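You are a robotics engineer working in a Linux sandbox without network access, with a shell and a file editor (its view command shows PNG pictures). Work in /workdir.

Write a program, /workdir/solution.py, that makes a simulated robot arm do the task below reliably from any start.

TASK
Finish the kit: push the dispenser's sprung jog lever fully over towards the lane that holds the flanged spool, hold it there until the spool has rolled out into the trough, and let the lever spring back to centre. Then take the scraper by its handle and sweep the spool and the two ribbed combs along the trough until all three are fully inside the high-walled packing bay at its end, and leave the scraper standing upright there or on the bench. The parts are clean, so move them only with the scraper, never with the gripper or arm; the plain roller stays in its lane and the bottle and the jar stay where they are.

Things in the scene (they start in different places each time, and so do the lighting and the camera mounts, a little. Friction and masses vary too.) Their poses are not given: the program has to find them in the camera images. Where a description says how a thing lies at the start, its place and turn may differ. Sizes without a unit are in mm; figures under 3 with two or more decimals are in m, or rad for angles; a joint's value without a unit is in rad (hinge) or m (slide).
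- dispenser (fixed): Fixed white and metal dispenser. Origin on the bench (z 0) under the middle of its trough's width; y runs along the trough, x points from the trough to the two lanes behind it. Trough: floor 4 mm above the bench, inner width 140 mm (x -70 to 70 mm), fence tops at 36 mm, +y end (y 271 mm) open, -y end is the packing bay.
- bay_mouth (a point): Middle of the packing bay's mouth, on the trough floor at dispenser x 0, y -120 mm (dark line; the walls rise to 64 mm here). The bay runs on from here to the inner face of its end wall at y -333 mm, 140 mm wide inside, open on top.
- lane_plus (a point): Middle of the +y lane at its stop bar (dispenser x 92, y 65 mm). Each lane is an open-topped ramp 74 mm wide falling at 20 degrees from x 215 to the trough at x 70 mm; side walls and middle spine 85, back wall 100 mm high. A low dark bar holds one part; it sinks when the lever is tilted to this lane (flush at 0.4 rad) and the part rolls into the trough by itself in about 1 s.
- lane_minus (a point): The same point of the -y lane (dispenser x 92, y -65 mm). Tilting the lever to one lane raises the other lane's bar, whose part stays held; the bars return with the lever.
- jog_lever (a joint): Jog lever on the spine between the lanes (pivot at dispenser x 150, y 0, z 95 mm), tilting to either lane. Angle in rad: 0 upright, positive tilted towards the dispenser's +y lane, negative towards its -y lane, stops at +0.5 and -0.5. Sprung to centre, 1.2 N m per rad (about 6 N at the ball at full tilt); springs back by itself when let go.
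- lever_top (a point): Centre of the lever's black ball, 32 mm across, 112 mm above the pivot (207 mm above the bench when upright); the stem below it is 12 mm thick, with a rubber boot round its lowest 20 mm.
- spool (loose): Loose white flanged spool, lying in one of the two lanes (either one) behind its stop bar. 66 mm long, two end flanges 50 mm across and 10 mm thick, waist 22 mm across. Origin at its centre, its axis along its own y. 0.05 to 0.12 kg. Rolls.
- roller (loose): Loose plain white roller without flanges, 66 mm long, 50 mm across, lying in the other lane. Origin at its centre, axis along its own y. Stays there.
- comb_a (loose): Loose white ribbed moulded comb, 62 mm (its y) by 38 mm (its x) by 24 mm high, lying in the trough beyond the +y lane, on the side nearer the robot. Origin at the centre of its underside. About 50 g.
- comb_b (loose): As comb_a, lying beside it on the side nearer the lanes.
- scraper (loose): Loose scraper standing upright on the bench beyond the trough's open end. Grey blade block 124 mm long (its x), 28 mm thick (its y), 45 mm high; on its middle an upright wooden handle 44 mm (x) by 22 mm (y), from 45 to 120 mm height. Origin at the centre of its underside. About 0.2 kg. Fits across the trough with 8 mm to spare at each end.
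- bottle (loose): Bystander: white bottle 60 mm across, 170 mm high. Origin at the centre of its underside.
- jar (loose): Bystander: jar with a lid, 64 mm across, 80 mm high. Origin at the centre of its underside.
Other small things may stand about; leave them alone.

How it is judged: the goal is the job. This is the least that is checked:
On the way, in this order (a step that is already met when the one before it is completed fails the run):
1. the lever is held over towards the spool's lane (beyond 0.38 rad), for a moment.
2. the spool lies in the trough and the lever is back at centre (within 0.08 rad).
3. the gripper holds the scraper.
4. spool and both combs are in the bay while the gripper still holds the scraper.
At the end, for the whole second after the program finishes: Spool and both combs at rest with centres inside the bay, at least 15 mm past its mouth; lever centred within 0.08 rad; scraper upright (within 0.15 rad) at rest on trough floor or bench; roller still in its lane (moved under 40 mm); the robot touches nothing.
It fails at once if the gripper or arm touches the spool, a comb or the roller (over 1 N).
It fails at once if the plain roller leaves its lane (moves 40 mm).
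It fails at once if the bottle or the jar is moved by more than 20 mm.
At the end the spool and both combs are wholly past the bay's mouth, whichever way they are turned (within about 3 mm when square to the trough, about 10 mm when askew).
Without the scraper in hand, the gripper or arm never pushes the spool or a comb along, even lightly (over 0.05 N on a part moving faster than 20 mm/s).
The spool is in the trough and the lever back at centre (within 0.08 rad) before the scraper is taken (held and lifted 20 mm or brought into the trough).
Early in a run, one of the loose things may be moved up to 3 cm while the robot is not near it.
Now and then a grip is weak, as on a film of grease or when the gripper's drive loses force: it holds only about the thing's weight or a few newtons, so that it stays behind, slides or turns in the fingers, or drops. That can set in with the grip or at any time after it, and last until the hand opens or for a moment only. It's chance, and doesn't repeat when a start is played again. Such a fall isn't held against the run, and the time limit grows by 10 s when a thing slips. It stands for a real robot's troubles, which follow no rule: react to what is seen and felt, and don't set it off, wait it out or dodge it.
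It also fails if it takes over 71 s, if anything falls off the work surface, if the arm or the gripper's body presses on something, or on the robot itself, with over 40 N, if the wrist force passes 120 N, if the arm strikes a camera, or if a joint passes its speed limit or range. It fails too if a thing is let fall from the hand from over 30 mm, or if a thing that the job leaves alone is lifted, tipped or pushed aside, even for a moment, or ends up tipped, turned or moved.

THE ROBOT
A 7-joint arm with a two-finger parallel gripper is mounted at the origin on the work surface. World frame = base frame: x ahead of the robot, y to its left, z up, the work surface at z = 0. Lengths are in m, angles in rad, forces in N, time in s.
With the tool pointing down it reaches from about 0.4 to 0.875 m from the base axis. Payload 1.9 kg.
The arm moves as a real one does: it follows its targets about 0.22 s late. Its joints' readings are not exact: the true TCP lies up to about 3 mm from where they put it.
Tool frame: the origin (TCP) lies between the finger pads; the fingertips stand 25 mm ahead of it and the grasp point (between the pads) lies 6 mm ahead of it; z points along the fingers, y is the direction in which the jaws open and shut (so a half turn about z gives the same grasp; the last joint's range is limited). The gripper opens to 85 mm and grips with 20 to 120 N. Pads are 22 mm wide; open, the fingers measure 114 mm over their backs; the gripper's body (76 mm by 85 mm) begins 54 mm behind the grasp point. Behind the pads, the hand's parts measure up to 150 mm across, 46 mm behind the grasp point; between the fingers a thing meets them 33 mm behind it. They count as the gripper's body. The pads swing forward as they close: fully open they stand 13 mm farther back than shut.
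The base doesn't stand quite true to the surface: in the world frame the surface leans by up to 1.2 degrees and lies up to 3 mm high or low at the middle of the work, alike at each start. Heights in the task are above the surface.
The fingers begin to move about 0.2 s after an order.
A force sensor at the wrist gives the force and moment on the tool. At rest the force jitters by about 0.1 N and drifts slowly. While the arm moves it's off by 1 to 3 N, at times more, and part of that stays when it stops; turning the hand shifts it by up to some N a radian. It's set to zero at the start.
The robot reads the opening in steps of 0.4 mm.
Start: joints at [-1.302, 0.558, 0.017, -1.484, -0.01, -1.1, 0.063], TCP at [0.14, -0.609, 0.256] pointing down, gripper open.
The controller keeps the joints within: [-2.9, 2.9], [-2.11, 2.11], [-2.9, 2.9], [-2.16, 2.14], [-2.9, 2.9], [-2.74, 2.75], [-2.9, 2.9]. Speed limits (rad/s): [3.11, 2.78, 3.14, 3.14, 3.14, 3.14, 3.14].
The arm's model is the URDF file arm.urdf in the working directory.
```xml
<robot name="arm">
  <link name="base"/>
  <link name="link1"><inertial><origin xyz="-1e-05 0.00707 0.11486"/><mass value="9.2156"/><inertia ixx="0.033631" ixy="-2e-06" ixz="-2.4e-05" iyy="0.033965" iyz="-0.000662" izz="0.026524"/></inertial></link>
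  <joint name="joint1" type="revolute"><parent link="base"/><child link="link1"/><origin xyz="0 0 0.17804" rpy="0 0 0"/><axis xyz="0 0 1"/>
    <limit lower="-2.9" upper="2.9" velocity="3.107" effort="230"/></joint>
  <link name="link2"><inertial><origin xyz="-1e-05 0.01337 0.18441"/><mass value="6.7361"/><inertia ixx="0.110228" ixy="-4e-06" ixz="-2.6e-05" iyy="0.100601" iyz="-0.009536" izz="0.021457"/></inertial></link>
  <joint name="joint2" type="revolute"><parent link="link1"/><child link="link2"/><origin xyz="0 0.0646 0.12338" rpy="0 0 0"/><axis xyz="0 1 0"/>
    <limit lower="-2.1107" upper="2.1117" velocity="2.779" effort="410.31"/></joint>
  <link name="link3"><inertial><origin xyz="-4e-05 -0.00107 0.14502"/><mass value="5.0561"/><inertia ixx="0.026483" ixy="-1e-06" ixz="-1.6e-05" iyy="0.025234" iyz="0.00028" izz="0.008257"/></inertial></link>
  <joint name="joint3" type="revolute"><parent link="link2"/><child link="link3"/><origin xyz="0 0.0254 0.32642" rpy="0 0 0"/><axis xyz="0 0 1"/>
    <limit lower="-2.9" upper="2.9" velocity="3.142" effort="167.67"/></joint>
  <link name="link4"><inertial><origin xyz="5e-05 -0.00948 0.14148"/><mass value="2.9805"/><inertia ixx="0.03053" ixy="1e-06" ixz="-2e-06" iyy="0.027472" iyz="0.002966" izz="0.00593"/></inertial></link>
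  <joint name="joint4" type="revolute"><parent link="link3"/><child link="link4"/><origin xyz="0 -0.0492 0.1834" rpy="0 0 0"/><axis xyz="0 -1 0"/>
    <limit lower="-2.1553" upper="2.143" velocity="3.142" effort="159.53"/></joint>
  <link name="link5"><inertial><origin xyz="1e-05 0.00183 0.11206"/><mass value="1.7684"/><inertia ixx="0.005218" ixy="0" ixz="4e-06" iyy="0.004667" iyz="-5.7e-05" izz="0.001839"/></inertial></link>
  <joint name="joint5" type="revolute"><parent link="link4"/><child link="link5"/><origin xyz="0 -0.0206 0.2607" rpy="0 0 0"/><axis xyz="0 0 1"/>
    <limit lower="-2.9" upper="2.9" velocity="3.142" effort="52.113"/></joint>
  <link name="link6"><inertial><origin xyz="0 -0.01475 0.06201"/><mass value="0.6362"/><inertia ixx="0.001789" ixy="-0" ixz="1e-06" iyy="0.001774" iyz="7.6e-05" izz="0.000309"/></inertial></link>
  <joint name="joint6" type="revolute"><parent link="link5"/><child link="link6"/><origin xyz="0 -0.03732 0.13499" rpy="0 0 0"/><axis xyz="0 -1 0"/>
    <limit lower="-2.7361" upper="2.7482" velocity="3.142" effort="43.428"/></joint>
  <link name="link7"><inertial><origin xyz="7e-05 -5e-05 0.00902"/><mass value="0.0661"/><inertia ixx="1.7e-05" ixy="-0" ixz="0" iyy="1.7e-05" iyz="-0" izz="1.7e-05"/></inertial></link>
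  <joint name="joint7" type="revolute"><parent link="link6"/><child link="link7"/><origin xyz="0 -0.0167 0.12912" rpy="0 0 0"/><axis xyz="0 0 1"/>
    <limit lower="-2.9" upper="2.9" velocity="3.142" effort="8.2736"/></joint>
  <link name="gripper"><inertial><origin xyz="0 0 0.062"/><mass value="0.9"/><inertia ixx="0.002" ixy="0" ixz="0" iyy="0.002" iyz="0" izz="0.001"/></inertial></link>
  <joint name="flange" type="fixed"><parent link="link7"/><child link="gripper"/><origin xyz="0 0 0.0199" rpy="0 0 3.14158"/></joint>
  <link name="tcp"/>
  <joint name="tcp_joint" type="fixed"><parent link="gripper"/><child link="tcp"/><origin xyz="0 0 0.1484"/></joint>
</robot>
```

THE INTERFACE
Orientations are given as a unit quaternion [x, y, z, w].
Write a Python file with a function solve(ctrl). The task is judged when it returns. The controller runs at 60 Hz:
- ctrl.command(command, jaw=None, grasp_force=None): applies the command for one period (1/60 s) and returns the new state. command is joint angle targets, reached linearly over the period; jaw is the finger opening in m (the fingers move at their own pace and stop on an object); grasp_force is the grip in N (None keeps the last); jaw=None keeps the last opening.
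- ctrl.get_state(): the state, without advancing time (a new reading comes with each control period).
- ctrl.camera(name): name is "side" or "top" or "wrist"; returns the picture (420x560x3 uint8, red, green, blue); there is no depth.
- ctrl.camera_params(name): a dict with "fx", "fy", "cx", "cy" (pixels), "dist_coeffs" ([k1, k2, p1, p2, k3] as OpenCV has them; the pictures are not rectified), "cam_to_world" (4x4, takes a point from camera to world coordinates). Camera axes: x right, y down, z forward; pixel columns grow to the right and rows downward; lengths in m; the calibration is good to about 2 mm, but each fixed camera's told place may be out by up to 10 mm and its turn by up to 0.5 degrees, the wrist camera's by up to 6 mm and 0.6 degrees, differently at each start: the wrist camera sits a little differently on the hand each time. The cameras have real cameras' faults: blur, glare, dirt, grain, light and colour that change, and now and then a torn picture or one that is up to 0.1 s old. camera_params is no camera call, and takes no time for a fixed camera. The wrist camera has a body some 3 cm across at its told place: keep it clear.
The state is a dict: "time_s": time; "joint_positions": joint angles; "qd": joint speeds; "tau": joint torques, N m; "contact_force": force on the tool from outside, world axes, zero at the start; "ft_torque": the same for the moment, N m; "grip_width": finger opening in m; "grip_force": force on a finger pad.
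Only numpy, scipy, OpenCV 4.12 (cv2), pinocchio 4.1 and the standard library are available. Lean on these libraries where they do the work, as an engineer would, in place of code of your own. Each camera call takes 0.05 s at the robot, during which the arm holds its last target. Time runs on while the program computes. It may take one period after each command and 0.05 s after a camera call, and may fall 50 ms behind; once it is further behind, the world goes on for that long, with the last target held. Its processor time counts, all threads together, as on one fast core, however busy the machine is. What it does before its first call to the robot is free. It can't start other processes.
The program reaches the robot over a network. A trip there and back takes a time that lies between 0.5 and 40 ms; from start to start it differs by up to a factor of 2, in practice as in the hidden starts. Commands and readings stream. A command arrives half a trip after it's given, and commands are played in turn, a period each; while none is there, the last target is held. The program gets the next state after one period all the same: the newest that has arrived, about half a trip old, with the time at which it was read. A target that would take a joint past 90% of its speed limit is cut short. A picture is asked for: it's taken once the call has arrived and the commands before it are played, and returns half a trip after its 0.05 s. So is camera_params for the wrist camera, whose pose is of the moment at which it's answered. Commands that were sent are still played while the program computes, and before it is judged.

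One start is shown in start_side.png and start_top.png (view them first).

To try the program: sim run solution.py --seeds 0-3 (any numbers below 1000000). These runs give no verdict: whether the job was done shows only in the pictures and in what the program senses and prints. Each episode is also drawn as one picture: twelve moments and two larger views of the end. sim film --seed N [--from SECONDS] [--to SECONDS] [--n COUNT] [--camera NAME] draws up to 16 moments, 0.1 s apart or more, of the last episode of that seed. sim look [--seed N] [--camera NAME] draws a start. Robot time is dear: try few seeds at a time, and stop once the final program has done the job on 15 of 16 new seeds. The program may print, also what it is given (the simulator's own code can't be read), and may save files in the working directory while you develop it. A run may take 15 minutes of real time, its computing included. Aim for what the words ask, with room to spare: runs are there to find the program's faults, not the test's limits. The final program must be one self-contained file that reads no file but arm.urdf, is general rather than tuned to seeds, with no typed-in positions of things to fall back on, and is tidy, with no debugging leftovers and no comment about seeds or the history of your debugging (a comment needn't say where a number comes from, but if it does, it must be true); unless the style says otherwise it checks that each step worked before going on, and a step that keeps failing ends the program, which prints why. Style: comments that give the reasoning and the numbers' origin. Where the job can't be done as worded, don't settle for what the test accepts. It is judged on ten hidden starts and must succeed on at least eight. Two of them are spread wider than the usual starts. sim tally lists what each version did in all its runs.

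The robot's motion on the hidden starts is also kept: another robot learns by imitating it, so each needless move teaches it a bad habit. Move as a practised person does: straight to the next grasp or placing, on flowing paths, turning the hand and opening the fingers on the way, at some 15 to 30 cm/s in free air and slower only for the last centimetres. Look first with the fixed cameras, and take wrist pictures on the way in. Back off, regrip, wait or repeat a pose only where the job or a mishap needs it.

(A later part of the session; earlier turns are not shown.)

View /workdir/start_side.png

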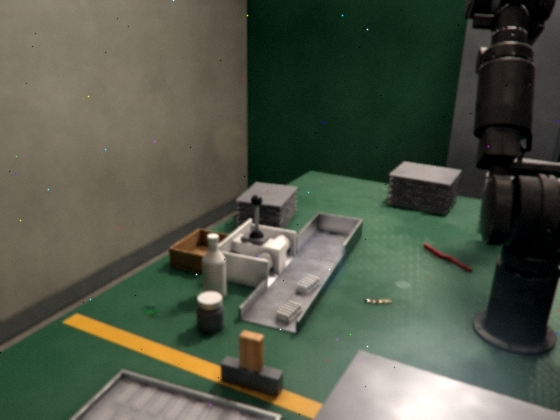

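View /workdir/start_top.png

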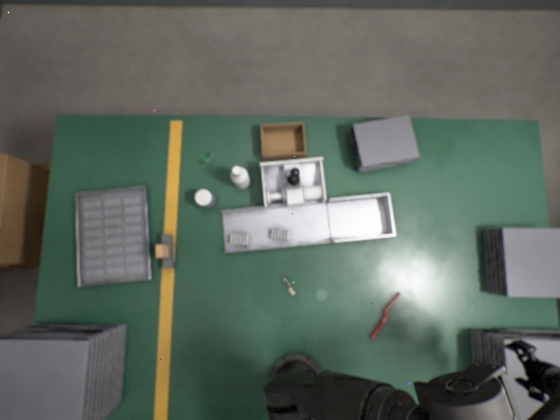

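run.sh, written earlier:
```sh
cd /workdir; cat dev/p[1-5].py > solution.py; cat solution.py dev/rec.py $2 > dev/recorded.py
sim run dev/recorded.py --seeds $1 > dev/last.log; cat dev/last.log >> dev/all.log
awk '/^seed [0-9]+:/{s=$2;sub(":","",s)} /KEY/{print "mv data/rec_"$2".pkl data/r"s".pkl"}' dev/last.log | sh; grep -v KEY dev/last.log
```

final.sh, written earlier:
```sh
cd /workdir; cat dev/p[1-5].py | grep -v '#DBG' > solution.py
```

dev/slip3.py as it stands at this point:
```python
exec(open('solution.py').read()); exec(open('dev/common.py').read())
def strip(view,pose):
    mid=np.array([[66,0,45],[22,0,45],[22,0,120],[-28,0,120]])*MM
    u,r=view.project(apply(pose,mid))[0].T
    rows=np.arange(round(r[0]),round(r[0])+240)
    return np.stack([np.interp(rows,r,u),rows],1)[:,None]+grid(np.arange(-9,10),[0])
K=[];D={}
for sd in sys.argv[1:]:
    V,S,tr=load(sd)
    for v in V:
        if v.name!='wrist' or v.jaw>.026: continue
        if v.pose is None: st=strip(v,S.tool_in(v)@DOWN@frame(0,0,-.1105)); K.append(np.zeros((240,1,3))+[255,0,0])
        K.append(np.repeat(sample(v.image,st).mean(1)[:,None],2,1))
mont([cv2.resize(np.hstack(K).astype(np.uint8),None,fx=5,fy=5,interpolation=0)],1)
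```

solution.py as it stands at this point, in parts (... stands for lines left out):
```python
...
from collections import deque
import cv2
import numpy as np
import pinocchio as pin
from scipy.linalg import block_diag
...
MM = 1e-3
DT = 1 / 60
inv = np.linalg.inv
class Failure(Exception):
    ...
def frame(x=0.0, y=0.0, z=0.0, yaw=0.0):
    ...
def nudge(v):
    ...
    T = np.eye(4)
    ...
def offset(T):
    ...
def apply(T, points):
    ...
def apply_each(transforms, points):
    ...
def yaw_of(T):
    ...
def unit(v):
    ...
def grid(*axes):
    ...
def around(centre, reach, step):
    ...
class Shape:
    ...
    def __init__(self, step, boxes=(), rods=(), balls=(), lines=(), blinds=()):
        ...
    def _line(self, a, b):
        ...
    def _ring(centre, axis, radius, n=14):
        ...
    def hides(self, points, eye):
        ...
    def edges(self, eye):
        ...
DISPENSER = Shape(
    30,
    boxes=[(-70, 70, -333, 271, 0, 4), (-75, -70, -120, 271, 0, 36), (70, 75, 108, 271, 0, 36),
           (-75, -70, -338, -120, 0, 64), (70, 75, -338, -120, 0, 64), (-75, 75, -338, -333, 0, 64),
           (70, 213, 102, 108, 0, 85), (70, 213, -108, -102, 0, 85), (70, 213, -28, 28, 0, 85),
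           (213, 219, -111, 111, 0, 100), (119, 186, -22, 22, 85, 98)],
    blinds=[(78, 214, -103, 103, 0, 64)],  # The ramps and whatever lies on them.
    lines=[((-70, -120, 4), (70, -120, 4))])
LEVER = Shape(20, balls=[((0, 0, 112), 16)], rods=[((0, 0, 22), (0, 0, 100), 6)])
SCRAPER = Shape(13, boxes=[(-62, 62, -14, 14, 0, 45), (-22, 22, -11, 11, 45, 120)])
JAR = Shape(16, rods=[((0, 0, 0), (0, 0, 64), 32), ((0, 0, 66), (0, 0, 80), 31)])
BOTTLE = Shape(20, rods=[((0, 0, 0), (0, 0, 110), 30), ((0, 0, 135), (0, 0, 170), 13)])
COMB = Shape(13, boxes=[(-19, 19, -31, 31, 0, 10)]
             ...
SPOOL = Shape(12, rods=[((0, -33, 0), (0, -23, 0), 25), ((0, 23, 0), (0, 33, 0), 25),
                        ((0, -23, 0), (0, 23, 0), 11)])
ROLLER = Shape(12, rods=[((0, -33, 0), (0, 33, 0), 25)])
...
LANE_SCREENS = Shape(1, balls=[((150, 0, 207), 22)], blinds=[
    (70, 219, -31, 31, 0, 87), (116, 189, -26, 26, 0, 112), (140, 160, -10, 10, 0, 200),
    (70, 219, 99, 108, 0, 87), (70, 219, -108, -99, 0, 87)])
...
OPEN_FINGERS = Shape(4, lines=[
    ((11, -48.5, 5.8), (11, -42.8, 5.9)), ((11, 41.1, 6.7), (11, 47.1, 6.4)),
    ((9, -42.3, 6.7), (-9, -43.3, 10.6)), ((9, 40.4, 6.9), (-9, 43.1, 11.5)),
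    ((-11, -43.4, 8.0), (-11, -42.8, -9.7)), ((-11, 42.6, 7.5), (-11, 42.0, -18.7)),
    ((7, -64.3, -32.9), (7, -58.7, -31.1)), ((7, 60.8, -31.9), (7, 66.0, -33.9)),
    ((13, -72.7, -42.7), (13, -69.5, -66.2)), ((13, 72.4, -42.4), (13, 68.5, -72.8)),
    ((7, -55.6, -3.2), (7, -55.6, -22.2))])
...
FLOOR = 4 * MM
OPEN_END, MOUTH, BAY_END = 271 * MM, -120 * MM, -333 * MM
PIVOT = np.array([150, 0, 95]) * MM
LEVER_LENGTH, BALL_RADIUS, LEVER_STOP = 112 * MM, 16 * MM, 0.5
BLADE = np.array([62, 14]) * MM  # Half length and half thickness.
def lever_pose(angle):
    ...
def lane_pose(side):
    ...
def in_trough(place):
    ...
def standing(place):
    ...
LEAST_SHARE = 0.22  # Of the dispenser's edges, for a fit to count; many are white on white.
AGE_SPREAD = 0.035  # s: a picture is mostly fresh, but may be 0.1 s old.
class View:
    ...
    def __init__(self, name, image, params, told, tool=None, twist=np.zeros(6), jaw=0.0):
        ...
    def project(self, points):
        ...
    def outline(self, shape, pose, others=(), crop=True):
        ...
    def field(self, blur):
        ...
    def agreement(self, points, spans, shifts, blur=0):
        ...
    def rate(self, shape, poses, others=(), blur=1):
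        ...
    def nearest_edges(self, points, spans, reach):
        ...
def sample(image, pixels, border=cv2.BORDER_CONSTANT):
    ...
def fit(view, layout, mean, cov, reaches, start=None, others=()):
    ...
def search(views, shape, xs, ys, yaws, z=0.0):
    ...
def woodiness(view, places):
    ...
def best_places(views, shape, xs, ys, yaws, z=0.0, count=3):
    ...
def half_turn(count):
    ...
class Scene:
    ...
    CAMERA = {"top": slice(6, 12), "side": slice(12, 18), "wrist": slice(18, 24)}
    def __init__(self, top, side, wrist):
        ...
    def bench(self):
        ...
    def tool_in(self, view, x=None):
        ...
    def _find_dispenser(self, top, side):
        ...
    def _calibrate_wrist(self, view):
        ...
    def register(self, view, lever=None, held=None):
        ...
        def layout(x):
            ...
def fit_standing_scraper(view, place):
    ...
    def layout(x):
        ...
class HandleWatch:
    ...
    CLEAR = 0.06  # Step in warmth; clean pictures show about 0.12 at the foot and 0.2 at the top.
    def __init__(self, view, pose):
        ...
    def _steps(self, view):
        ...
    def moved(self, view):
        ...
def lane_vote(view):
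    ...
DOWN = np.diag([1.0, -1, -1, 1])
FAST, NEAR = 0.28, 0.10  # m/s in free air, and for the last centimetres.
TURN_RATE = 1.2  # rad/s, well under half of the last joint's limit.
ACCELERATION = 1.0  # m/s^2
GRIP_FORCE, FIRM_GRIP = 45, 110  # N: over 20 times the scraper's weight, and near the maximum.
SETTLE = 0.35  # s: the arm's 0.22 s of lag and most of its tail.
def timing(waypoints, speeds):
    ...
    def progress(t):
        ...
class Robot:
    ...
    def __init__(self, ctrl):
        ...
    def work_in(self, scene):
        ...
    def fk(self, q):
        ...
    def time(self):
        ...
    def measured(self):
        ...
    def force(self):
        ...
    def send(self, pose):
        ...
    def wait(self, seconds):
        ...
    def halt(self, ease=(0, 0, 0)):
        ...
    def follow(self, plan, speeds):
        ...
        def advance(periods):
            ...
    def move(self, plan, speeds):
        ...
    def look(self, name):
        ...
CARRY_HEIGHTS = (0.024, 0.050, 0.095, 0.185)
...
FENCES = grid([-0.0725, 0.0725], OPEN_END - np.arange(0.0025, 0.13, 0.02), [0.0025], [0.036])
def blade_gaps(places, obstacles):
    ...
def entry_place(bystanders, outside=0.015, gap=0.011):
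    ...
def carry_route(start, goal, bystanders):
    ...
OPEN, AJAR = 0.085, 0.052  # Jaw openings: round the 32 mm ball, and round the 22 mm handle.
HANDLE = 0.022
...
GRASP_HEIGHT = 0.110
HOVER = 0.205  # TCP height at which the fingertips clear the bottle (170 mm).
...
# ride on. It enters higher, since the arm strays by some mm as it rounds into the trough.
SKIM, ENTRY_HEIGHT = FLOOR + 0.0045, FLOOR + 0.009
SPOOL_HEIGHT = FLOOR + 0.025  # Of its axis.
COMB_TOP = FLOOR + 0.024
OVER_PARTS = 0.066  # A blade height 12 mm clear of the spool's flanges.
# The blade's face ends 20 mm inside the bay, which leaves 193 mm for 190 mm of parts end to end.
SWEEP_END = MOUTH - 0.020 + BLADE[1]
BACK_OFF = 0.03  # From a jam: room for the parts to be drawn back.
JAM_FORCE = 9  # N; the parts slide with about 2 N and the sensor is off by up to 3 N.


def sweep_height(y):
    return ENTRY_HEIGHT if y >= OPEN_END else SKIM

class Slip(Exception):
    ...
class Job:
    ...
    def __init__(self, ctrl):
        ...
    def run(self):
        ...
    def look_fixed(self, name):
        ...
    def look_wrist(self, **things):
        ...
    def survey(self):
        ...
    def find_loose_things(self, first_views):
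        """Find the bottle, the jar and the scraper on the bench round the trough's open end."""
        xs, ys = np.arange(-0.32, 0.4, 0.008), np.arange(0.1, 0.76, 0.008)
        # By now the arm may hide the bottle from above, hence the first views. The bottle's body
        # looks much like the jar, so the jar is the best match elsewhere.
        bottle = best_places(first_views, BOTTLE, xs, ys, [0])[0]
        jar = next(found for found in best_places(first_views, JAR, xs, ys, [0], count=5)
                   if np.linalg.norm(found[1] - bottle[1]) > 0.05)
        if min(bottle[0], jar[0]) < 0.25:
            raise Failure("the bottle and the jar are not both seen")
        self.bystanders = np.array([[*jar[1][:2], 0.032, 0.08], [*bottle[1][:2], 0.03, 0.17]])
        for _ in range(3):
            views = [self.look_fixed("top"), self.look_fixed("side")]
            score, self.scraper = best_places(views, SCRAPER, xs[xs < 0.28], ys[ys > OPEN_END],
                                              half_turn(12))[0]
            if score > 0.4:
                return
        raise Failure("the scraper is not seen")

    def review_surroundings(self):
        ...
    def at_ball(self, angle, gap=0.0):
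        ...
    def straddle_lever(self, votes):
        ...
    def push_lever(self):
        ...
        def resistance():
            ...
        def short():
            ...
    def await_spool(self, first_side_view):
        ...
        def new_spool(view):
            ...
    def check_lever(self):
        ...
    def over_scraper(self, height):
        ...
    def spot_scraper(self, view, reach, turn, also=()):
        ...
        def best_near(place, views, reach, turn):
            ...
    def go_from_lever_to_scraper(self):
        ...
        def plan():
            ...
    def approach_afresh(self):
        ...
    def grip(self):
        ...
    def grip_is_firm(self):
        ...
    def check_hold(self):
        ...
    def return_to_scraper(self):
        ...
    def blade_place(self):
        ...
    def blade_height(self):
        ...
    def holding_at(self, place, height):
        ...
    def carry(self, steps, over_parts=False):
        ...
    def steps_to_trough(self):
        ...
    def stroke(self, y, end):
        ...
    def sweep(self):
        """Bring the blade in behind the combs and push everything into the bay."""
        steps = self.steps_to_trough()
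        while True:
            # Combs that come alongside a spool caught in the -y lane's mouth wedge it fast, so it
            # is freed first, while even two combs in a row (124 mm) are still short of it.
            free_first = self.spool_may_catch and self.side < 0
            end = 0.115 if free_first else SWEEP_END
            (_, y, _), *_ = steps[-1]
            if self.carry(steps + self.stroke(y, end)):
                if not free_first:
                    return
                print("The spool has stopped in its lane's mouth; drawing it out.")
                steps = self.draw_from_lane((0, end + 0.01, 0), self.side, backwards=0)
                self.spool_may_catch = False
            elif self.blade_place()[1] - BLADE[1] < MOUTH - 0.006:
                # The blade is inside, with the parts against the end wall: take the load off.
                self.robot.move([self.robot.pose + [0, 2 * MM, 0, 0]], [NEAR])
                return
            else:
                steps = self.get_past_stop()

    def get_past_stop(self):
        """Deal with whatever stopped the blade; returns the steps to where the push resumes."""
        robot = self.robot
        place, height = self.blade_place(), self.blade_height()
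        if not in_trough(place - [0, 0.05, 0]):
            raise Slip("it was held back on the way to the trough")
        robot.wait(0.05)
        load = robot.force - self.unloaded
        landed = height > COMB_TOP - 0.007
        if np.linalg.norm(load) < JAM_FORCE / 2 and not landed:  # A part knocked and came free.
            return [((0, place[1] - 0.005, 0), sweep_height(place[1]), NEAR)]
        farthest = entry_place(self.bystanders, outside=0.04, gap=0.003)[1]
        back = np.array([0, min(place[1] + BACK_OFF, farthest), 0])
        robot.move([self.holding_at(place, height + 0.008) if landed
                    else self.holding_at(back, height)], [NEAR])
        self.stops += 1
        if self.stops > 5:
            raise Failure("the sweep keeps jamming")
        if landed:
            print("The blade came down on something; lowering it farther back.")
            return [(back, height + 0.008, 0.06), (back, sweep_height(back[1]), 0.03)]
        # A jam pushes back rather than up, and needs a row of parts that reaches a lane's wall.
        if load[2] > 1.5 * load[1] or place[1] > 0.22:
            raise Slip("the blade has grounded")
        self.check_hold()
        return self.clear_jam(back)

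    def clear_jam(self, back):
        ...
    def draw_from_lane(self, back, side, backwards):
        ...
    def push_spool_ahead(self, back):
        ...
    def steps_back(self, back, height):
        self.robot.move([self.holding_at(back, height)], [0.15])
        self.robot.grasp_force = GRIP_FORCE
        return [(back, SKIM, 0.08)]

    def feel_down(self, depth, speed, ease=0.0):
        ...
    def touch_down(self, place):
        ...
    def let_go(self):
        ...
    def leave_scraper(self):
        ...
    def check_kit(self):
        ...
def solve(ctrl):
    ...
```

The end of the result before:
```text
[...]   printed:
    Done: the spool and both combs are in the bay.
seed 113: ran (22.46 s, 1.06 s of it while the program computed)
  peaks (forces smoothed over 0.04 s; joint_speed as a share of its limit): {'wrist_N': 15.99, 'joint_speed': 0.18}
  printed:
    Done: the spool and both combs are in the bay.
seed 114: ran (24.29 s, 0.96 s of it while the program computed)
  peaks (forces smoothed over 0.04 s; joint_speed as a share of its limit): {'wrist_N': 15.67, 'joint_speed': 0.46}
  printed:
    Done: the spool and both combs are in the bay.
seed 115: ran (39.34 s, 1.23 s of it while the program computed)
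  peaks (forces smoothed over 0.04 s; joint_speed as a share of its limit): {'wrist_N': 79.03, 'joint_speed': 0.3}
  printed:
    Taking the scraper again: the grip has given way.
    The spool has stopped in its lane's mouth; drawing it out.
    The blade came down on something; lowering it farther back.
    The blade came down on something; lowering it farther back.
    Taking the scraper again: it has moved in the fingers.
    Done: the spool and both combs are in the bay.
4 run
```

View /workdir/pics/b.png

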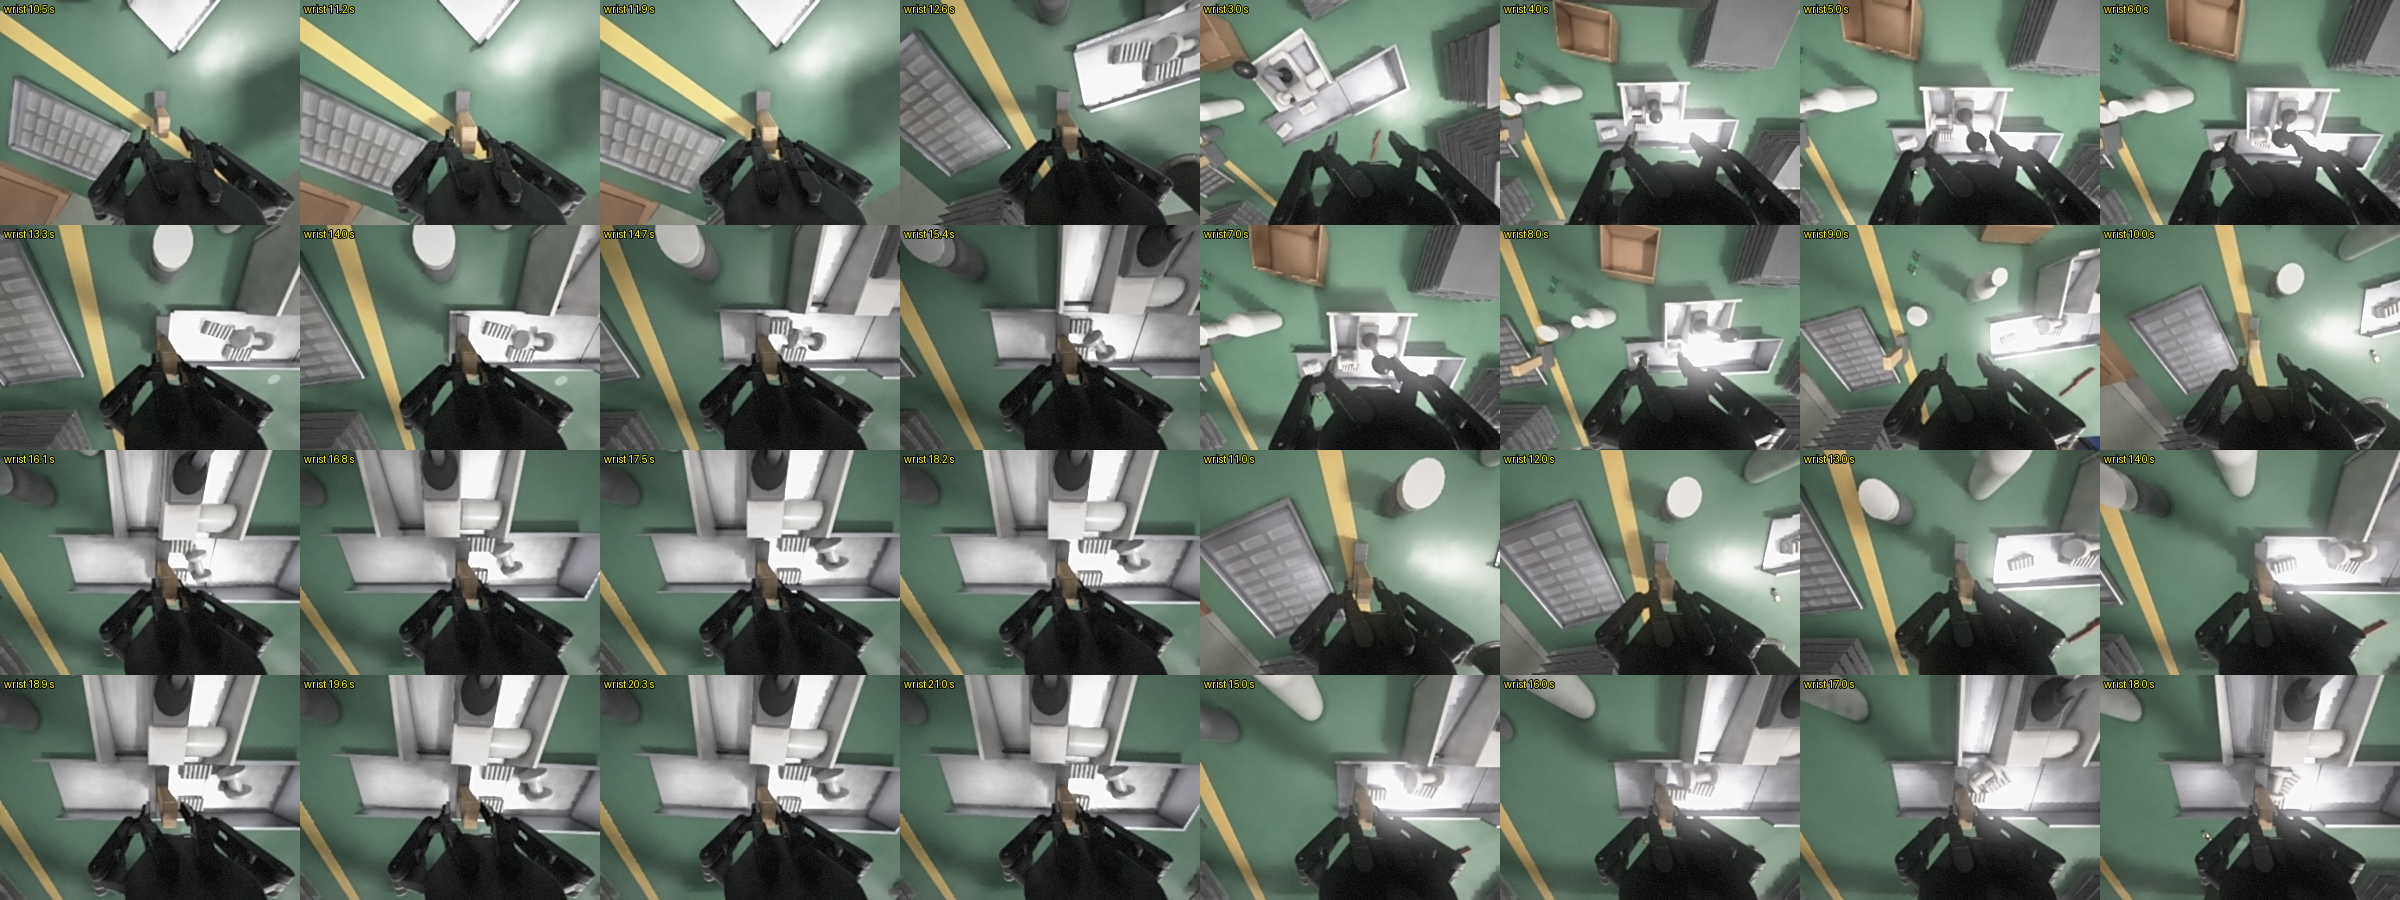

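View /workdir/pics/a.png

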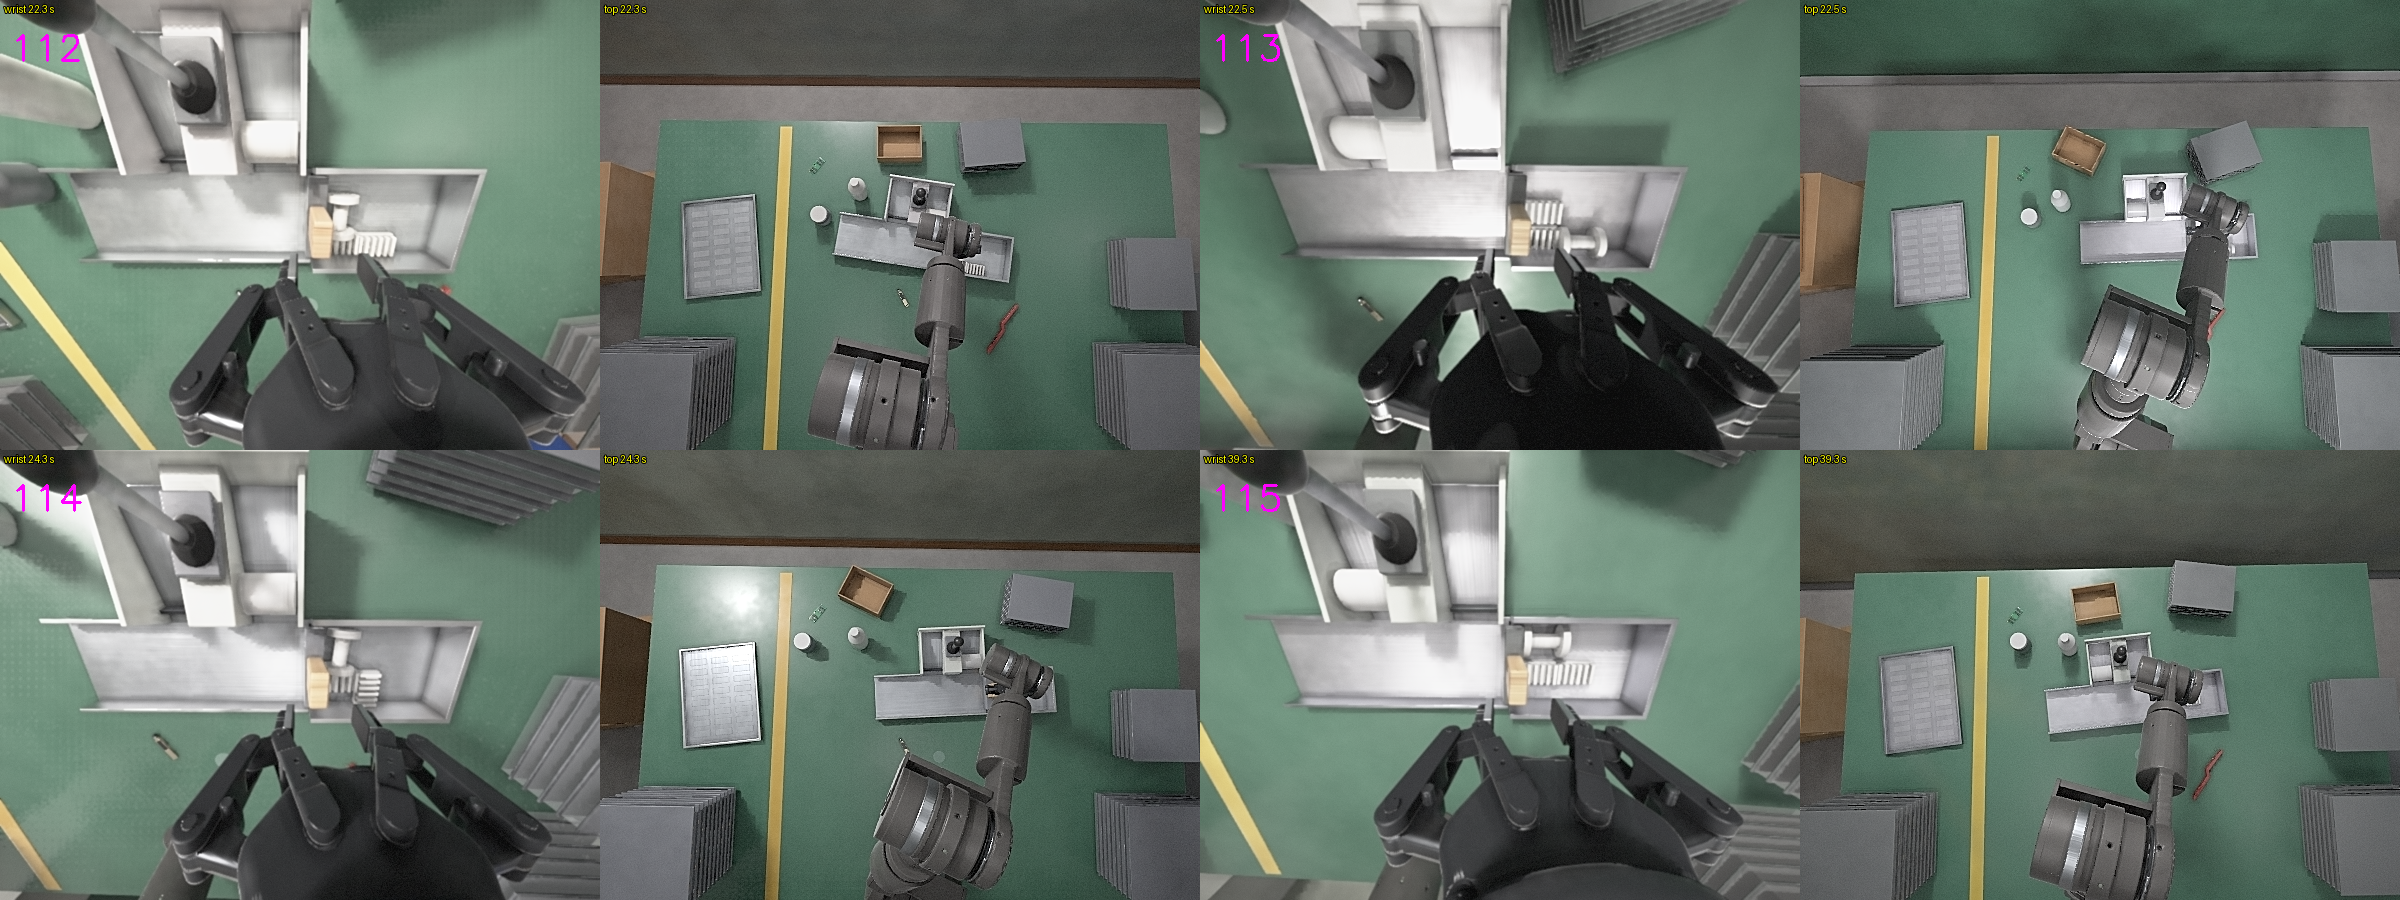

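```bash
cd /workdir; sim film --seed 115 --from 10.5 --to 21 --n 16 --camera wrist >/tmp/f; cp $(awk '{print $2}' /tmp/f) pics/b.png; sim film --seed 115 --from 21.5 --to 32 --n 16 --camera wrist >/tmp/f; cp $(awk '{print $2}' /tmp/f) pics/c.png; python -c "
import cv2,numpy as np;cv2.imwrite('pics/b.png',np.hstack([cv2.imread('pics/b.png'),cv2.imread('pics/c.png')]))"; sim tally | tail -3
```

View /workdir/pics/b.png

```text
version 16, dev/recorded.py: 1 runs, on seeds 100; peak wrist force 31 N, highest fall 1 mm, largest shift of a thing to be left alone 0 mm
version 17, dev/recorded.py: 1 runs, on seeds 100; peak wrist force 30 N, highest fall 1 mm, largest shift of a thing to be left alone 0 mm
version 18, solution.py as it stands: 12 runs, on seeds 104-115; peak wrist force 79 N, highest fall 4 mm, largest shift of a thing to be left alone 0 mm
```

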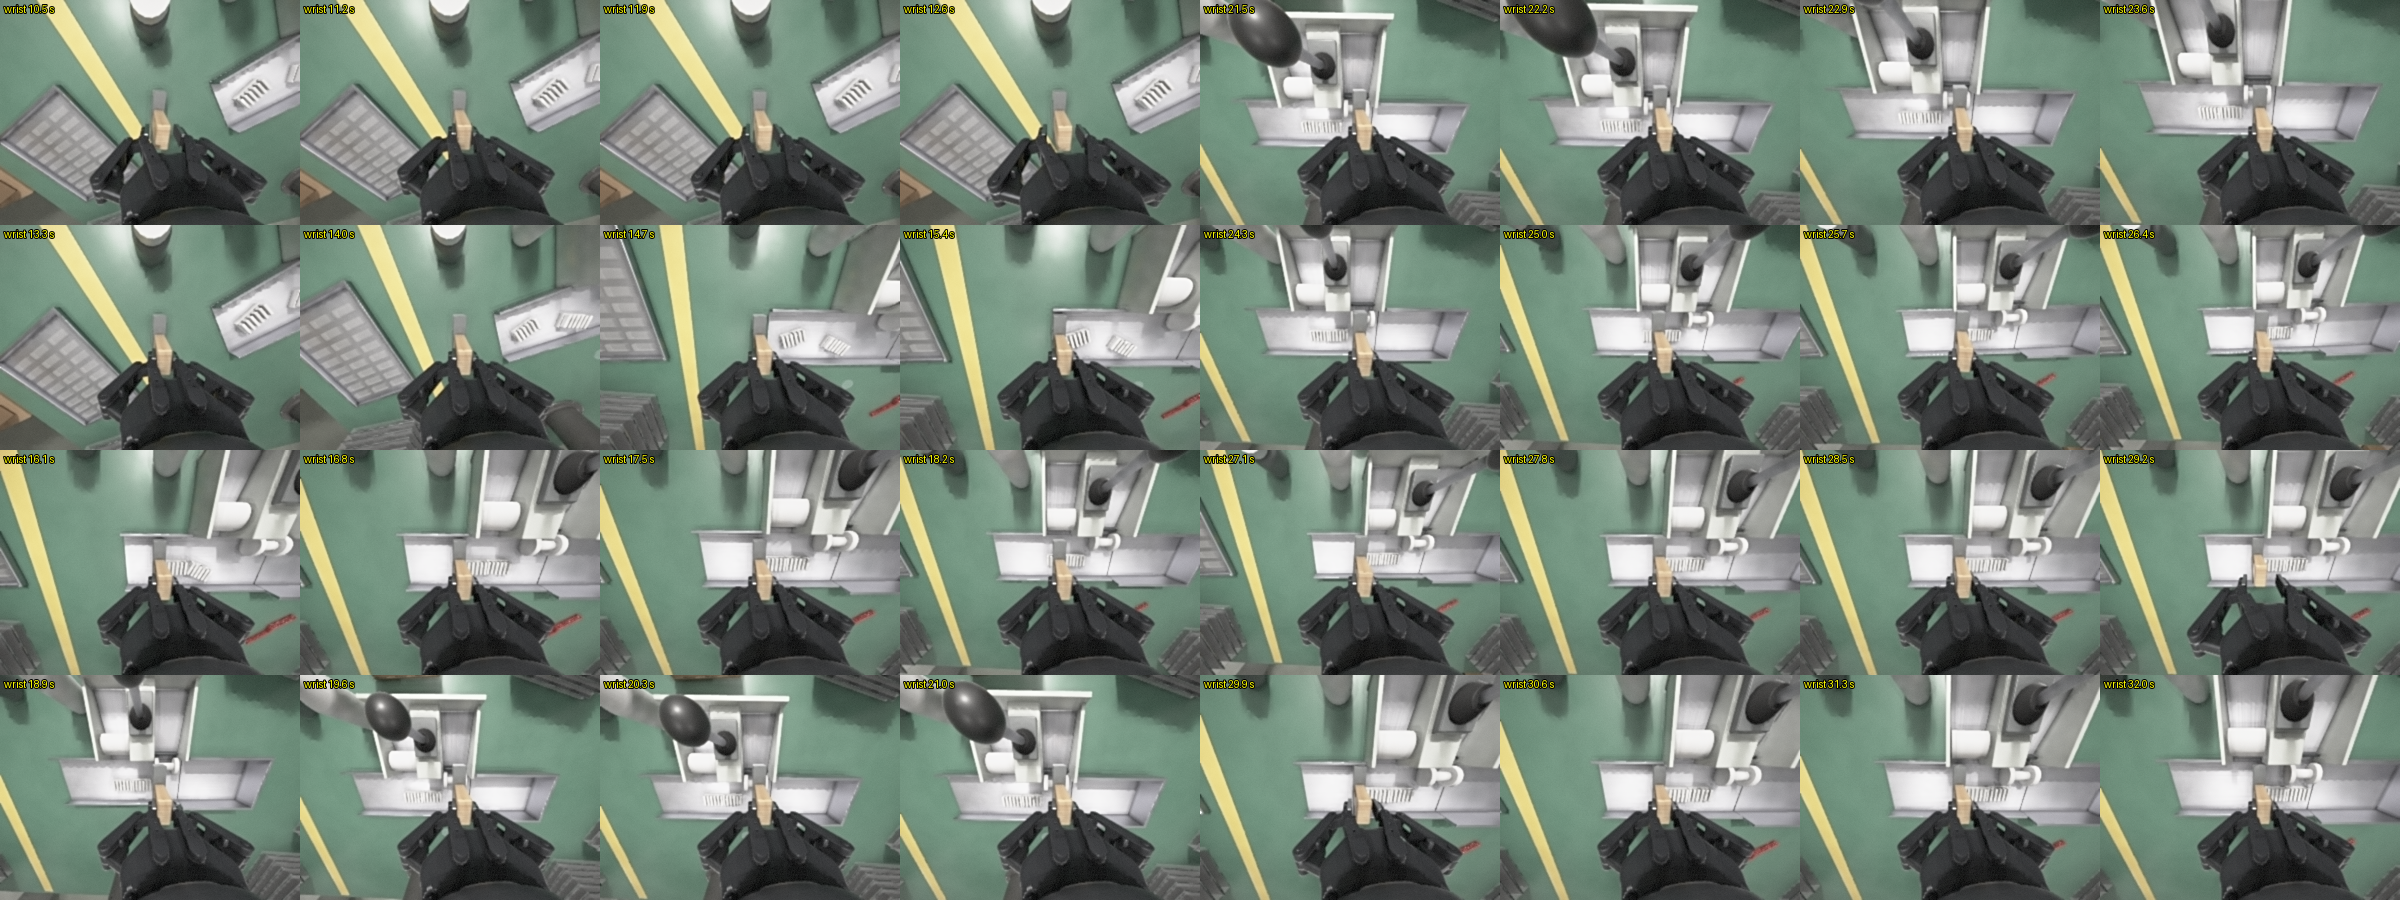

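```bash
cd /workdir; export OMP_NUM_THREADS=1; python - <<'E'
exec(open('dev/ed.py').read())
sub('p5','(0, end + 0.01, 0)','(0, end + BACK_OFF, 0)','''        return [(back, SKIM, 0.08)]''','''        # Slowly from just over a comb's top, in case one has been dragged this far back.
        return [(back, COMB_TOP + 0.012, NEAR), (back, SKIM, 0.04)]''',
'''        jar = next(found for found in best_places(first_views, JAR, xs, ys, [0], count=5)
                   if np.linalg.norm(found[1] - bottle[1]) > 0.05)''','''        jar = next((found for found in best_places(first_views, JAR, xs, ys, [0], count=5)
                    if np.linalg.norm(found[1] - bottle[1]) > 0.05), (0, None))''',
'''            print("The blade came down on something; lowering it farther back.")
''','''            print("The blade came down on something; lowering it farther back.")
            robot.wait(SETTLE)  # Moving before it has lifted off would drag that thing along.
''','BACK_OFF = 0.03  # From a jam: room for the parts to be drawn back.','BACK_OFF = 0.03  # Behind the parts, where the blade comes down again after loosening them.')
E
sh dev/run.sh 109; sh dev/run.sh 115; sh dev/final.sh; timeout 100 python - <<'E'
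exec(open('solution.py').read()); exec(open('dev/common.py').read())
for sd in (109,115):
    V,S,tr=load(sd); print(sd); f=np.linalg.norm(tr[:,9:12],axis=1); t=tr[f.argmax(),0]; trace(tr,t-1,t+1,4)
    print([ (round(v.t,1),round((inv(v.pose)@S.tool_in(v))[2,3]*1e3,1)) for v in V if v.name=='wrist' and v.pose is not None and v.jaw<.026])
E
```

```text
seed 109: ran (26.92 s, 1.53 s of it while the program computed)
  peaks (forces smoothed over 0.04 s; joint_speed as a share of its limit): {'wrist_N': 48.38, 'joint_speed': 0.45}
  printed:
    votes [0.27 0.13 0.23 0.93 1.1 ]
    lever -2.3 10.5 6.325
    loose [(0.72, [-138.0, 412.0, -960.0]), (0.63, [254.0, 170.0, 0.0]), (0.81, [170.0, 292.0, 0.0])]
    spool 0.38 [0.006 0.053 0.   ] centre 0.0 0.42
    spot 0.83 0.59 [-10.  -3. 102.] spot 0.81 0.58 [ -0.   5. -25.] by [-2.  2.] by [1. 1.] spool 0.28 [-0.015  0.053 -0.75 ] 
    held 0.9 [   0.9   -1.  -110.7] [1, -1] 11.475
    route [-0.148  0.413 -0.883] 0.024 [[0.0, 0.3, 0.0]]
    JAM 17.4333 [-2.7  3.3  9.6] [-0.001 -0.105 -0.002]
    Taking the scraper again: the blade has grounded.
    down [ 0.     -0.0767  0.0021] [ 0.2 -0.4 -1.4] 19.1167
    spot 0.71 0.41 [-3. 20. 17.] 
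    held 1.4 [   2.4    1.  -109.1] [1, -1] 20.8333
    down [ 0.002  -0.1266  0.004 ] [ 1.4  1.3 23. ] 23.2833
    spot 0.78 0.5 [-0. -1. 10.] still 19 -235 0.67 still 19 -236 0.67 left 0.16 left 0.19 Done: the spool and both combs are in the bay.
    end at 25.6
seed 109 drawn, picture: /workdir/pics/film_63_109.png
1 run
seed 115: ran (31.14 s, 1.32 s of it while the program computed)
  peaks (forces smoothed over 0.04 s; joint_speed as a share of its limit): {'wrist_N': 39.76, 'joint_speed': 0.32}
  printed:
    votes [-0.26 -1.07 -0.61 -1.61 -1.46]
    lever 1.0 7.2 5.95
    loose [(0.64, [84.0, 416.0, -611.0]), (0.51, [222.0, 170.0, 0.0]), (0.6, [252.0, 332.0, 0.0])]
    spool 0.53 [ 0.006 -0.071  0.   ] centre 0.0 0.39
    spot 0.99 0.65 [ -5.   7. -21.] spot 0.93 0.56 [-2.  1. 11.] by [-2.  1.] by [-1. -2.] spool 0.51 [ 0.054 -0.071  0.   ] 
    held -0.7 [  -2.2    1.  -110.9] [1, -1] 10.7167
    route [ 0.076  0.426 -0.621] 0.024 [[0.0, 0.3, 0.0]]
    The spool has stopped in its lane's mouth; drawing it out.
    down [ 0.0457 -0.0689  0.0411] [ 0.2  1.4 15.6] 19.1167
    down [-1.000e-04 -1.257e-01  6.400e-03] [-1.3  0.6  7.1] 27.5167
    spot 0.9 0.51 [ 1.  1. 96.] still 23 -200 0.64 still 23 -200 0.66 left 0.19 left 0.21 Done: the spool and both combs are in the bay.
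    end at 29.8
seed 115 drawn, picture: /workdir/pics/film_64_115.png
1 run
109
22.53 [  -2.4 -127.   115.4   -0. ] [  -2.7 -125.8  116.5   -0.6] [ 0.2 -0.3 -1.7] 21.4 44.1 [10. -2. -0.]
22.60 [  -2.4 -127.   114.9   -0. ] [  -2.6 -126.3  116.4   -0.3] [ 0.3 -0.1 -1.6] 21.4 44.1 [10.  2.  0.]
22.67 [  -2.4 -127.   114.4   -0. ] [  -2.6 -126.6  116.3    0.1] [-0.   0.1 -1.5] 21.4 44.1 [12.  2.  1.]
22.73 [  -2.4 -127.   114.    -0. ] [  -2.5 -126.6  116.3    0.4] [-0.   0.3 -1.6] 21.4 44.1 [12.  1.  1.]
22.80 [  -2.4 -127.   113.5   -0. ] [  -2.2 -126.7  116.3    0.5] [ 0.   0.2 -1.4] 21.4 44.1 [14.  3. -0.]
22.87 [  -2.4 -127.   113.    -0. ] [  -1.6 -126.9  116.2    0.5] [ 0.   0.1 -1.5] 21.4 44.1 [12.  4.  1.]
22.93 [  -2.4 -127.   112.6   -0. ] [  -1.1 -127.   116.2    0.5] [-0.3  0.1 -1.3] 21.4 44.1 [12.  1.  1.]
23.00 [  -2.4 -127.   112.1   -0. ] [  -0.9 -127.1  115.7    0.5] [-0.2  0.2 -1.3] 21.4 44.1 [12.  1.  1.]
23.07 [  -2.4 -127.   111.6   -0. ] [  -0.8 -127.2  114.9    1.1] [-0.3  0.3 -1.8] 21.4 44.1 [11.  1.  0.]
23.13 [  -2.4 -127.   111.2   -0. ] [  -0.8 -127.4  114.1    1.4] [ 0.1  0.2 -1.7] 21.4 44.1 [12. -1.  1.]
23.20 [  -2.4 -127.   110.7   -0. ] [  -0.7 -127.5  113.4    1.7] [ 0.1  0.2 -0.9] 21.4 44.4 [18. -1. -1.]
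23.27 [  -1.1 -127.4  113.     1.2] [  -0.4 -127.6  113.1    2. ] [ 1.3  1.1 17. ] 21.4 47.9 [73. 33. -4.]
23.33 [  -0.5 -127.6  114.2    1.8] [  -0.4 -127.7  113.1    2.3] [ 0.6  1.1 30.5] 21.4 48.4 [74. 38. -7.]
23.40 [  -0.5 -127.6  114.2    1.8] [  -0.4 -127.7  113.1    2.1] [ 0.8  1.6 30.3] 21.4 48.3 [96. 28. -4.]
23.47 [  -0.5 -127.6  114.2    1.8] [  -0.4 -127.7  113.1    1.9] [-1.1  2.8 37.7] 21.4 50.5 [100. 124.  -0.]
23.53 [  -0.5 -127.6  114.2    1.8] [  -0.6 -127.7  112.8    3.1] [-2.9  4.3 39.1] 22.8 0.0 [-2.  1.  0.]
23.60 [  -0.5 -127.6  114.2    1.8] [  -0.3 -127.6  112.5    3.7] [ 0.  -0.4  0.2] 32.3 0.0 [ 1.  2. -1.]
23.67 [  -0.5 -127.6  114.8    1.8] [  -0.1 -127.7  112.4    3.4] [ 0.1 -0.2  0. ] 42.1 0.0 [-1.  1. -1.]
23.73 [  -0.5 -127.6  118.6    1.8] [  -0.  -127.8  112.4    3. ] [ 0.1 -0.2  0.2] 51.2 0.0 [-1. -3.  0.]
23.80 [  -0.5 -127.6  126.6    1.8] [  -0.7 -127.8  112.3    2.5] [ 0.2 -0.1  0.5] 51.9 0.0 [ 1. -2.  0.]
23.87 [  -0.5 -127.6  137.9    1.8] [  -1.5 -127.6  113.1    2.2] [-0.  -0.3  0.3] 51.9 0.0 [-1. -2. -0.]
23.93 [  -0.5 -127.6  149.9    1.8] [  -3.  -127.3  116.     1.8] [ 0.7  0.1 -0. ] 51.9 0.0 [ 0. -1. -0.]
24.00 [  -0.5 -127.6  161.9    1.8] [  -3.6 -127.2  122.3    1.7] [ 0.3  0.3 -0.8] 51.9 0.0 [1. 2. 1.]
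24.07 [  -0.5 -127.6  172.9    1.8] [  -2.6 -127.3  131.7    1.8] [-0.   0.1 -0.5] 51.9 0.0 [ 1. -2. -1.]
24.13 [  -0.5 -127.6  180.5    1.8] [  -1.8 -127.4  142.6    1.9] [ 0.  -0.4  0. ] 51.9 0.0 [-1. -1. -1.]
24.20 [  -0.5 -127.6  183.8    1.8] [  -1.4 -127.5  153.8    1.9] [ 0.9 -1.2 -1.1] 51.9 0.0 [-2. -0. -1.]
24.27 [  -0.5 -127.6  184.2    1.8] [  -1.  -127.6  164.2    1.9] [ 0.2 -1.5  0.5] 51.9 0.0 [-1. -1.  1.]
24.33 [  -0.5 -127.6  184.2    1.8] [  -0.7 -127.6  172.6    1.9] [-0.3 -0.6  0.5] 51.9 0.0 [-1. -1.  0.]
24.40 [  -0.5 -127.6  184.2    1.8] [  -0.4 -127.7  178.2    1.8] [-0.   0.   0.4] 51.9 0.0 [-1. -1. -3.]
24.47 [  -0.5 -127.6  184.2    1.8] [  -0.4 -127.7  181.1    1.8] [0.4 0.  0.9] 51.9 0.0 [ 0. -2. -1.]
[(12.0, np.float64(118.2)), (12.6, np.float64(134.5)), (13.3, np.float64(123.3)), (13.9, np.float64(120.4)), (14.5, np.float64(119.0)), (15.2, np.float64(118.7)), (15.8, np.float64(120.9)), (16.4, np.float64(121.9)), (17.1, np.float64(119.7)), (21.4, np.float64(116.7)), (22.0, np.float64(117.6))]
115
18.52 [ 47.2 -70.  155.3  -0. ] [ 48.4 -70.1 158.5   0.6] [ 0.2 -0.2 -1.8] 20.4 107.6 [-0. -2.  1.]
18.58 [ 47.2 -70.  154.6  -0. ] [ 48.2 -69.8 157.6   1. ] [ 0.2 -0.2 -1.5] 20.4 107.6 [ 0. -2. -0.]
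18.65 [ 47.2 -70.  153.8  -0. ] [ 48.  -69.8 156.7   1. ] [ 0.2 -0.  -1.5] 20.4 107.6 [-0. -3. -1.]
18.72 [ 47.2 -70.  153.1  -0. ] [ 47.8 -69.7 155.9   1. ] [-0.2 -0.  -1.6] 20.4 107.6 [-0.  0. -0.]
18.78 [ 47.2 -70.  152.4  -0. ] [ 47.7 -69.7 155.1   1. ] [ 0.2  0.  -1.6] 20.4 107.6 [-0. -1. -0.]
18.85 [ 47.2 -70.  151.6  -0. ] [ 47.6 -69.7 154.4   0.9] [ 0.1  0.1 -1.6] 20.4 107.6 [ 1. -1.  1.]
18.92 [ 47.2 -70.  150.9  -0. ] [ 47.6 -69.7 153.6   0.9] [ 0.1  0.1 -1.4] 20.4 107.6 [-1. -1.  1.]
18.98 [ 47.2 -70.  150.2  -0. ] [ 47.5 -69.7 152.9   0.9] [ 0.2 -0.1 -1.4] 20.4 107.6 [-0. -1. -2.]
19.05 [ 47.2 -70.  149.4  -0. ] [ 47.5 -69.8 152.2   0.9] [0.4 0.  0.8] 20.4 108.4 [17. -1. -0.]
19.12 [ 47.6 -69.8 152.1   0.9] [ 48.  -69.9 152.    0.9] [ 0.3  1.5 15.2] 20.4 110.5 [62. -6.  1.]
19.18 [ 47.2 -69.8 152.1   0.9] [ 48.3 -69.9 151.9   0.9] [ 0.5  2.7 21.1] 20.4 111.1 [ 92. -10.  -1.]
19.25 [ 45.3 -69.8 152.1   0.8] [ 48.4 -69.9 151.9   0.9] [ 0.4  3.  22.1] 20.4 111.1 [ 93. -11.   1.]
19.32 [ 42.6 -69.8 152.1   0.8] [ 48.4 -69.9 151.9   0.9] [ 0.4  3.1 22.2] 20.4 111.1 [ 93. -11.   0.]
19.38 [ 40.  -69.8 152.2   0.7] [ 48.4 -69.9 151.9   0.9] [ 0.4  3.  22.1] 20.4 111.1 [ 93. -12.  -1.]
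19.45 [ 37.3 -69.8 152.2   0.7] [ 47.7 -69.9 151.8   0.9] [ 1.   2.5 32.8] 20.4 113.7 [ 63. -24.  -1.]
19.52 [ 34.6 -69.8 152.3   0.6] [ 46.9 -69.7 151.7   0.9] [ 1.2  1.2 41.4] 20.4 113.7 [ 16. -38.  -0.]
19.58 [ 32.  -69.9 152.4   0.6] [ 45.  -69.4 151.8   1.3] [ 1.6 -1.4 38.6] 20.4 113.3 [-86. -39.  -3.]
19.65 [ 29.3 -69.9 152.5   0.5] [ 42.8 -69.  151.8   2.3] [ 1.4 -5.7 35.5] 20.4 112.7 [-202.  -38.   -5.]
19.72 [ 26.6 -69.9 152.7   0.4] [ 40.4 -68.6 151.9   4. ] [ 1.3 -6.9 33.1] 20.4 112.6 [-205.  -38.   -6.]
19.78 [ 24.  -69.9 152.8   0.4] [ 37.9 -68.1 151.9   5.4] [ 1.  -7.8 32.6] 20.4 112.4 [-209.  -41.   -7.]
19.85 [ 21.3 -69.9 153.    0.3] [ 35.4 -67.5 151.9   6.6] [ 1.1 -7.4 31.5] 20.4 112.4 [-201.  -42.   -7.]
19.92 [ 18.6 -69.9 153.2   0.3] [ 32.7 -67.1 151.9   7.3] [ 1.2 -6.6 29.9] 20.4 112.2 [-180.  -43.   -6.]
19.98 [ 16.  -69.9 153.3   0.2] [ 30.  -67.  152.    7.4] [ 0.3 -6.8 28.5] 20.4 112.1 [-177.  -45.   -7.]
20.05 [ 13.3 -70.  153.5   0.2] [ 27.2 -67.  152.    7.5] [ 0.8 -6.7 26.8] 20.4 111.9 [-173.  -44.   -7.]
20.12 [ 10.6 -70.  153.6   0.1] [ 24.4 -67.  152.    7.5] [ 0.9 -6.9 26.1] 20.4 111.6 [-162.  -45.   -9.]
20.18 [  8.  -70.  153.8   0.1] [ 21.6 -67.  152.1   7.4] [ 0.4 -6.5 25.2] 20.4 111.6 [-168.  -42.   -8.]
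20.25 [  5.3 -70.  153.9   0. ] [ 18.8 -67.  152.1   7.5] [-0.  -6.2 23.4] 20.4 111.2 [-146.  -43.   -7.]
20.32 [  2.6 -70.  153.9   0. ] [ 16.  -67.  152.1   7.4] [ 0.4 -6.3 21.6] 20.4 111.2 [-155.  -43.   -9.]
20.38 [  0.  -70.  153.9   0. ] [ 13.2 -66.9 152.2   7.5] [ 0.2 -5.4 20.6] 20.4 110.9 [-132.  -43.   -8.]
20.45 [ -1.6 -70.  153.9   0. ] [ 10.4 -66.9 152.2   7.5] [ 0.1 -4.6 19.6] 20.4 110.9 [-136.  -43.   -8.]
[(11.2, np.float64(120.0)), (11.9, np.float64(133.5)), (12.5, np.float64(123.6)), (13.2, np.float64(119.5)), (13.8, np.float64(119.7)), (14.4, np.float64(119.5)), (23.3, np.float64(162.3)), (23.9, np.float64(130.6)), (24.5, np.float64(119.0)), (25.2, np.float64(118.1)), (25.8, np.float64(119.6)), (26.4, np.float64(119.3)), (27.1, np.float64(118.3))]
```

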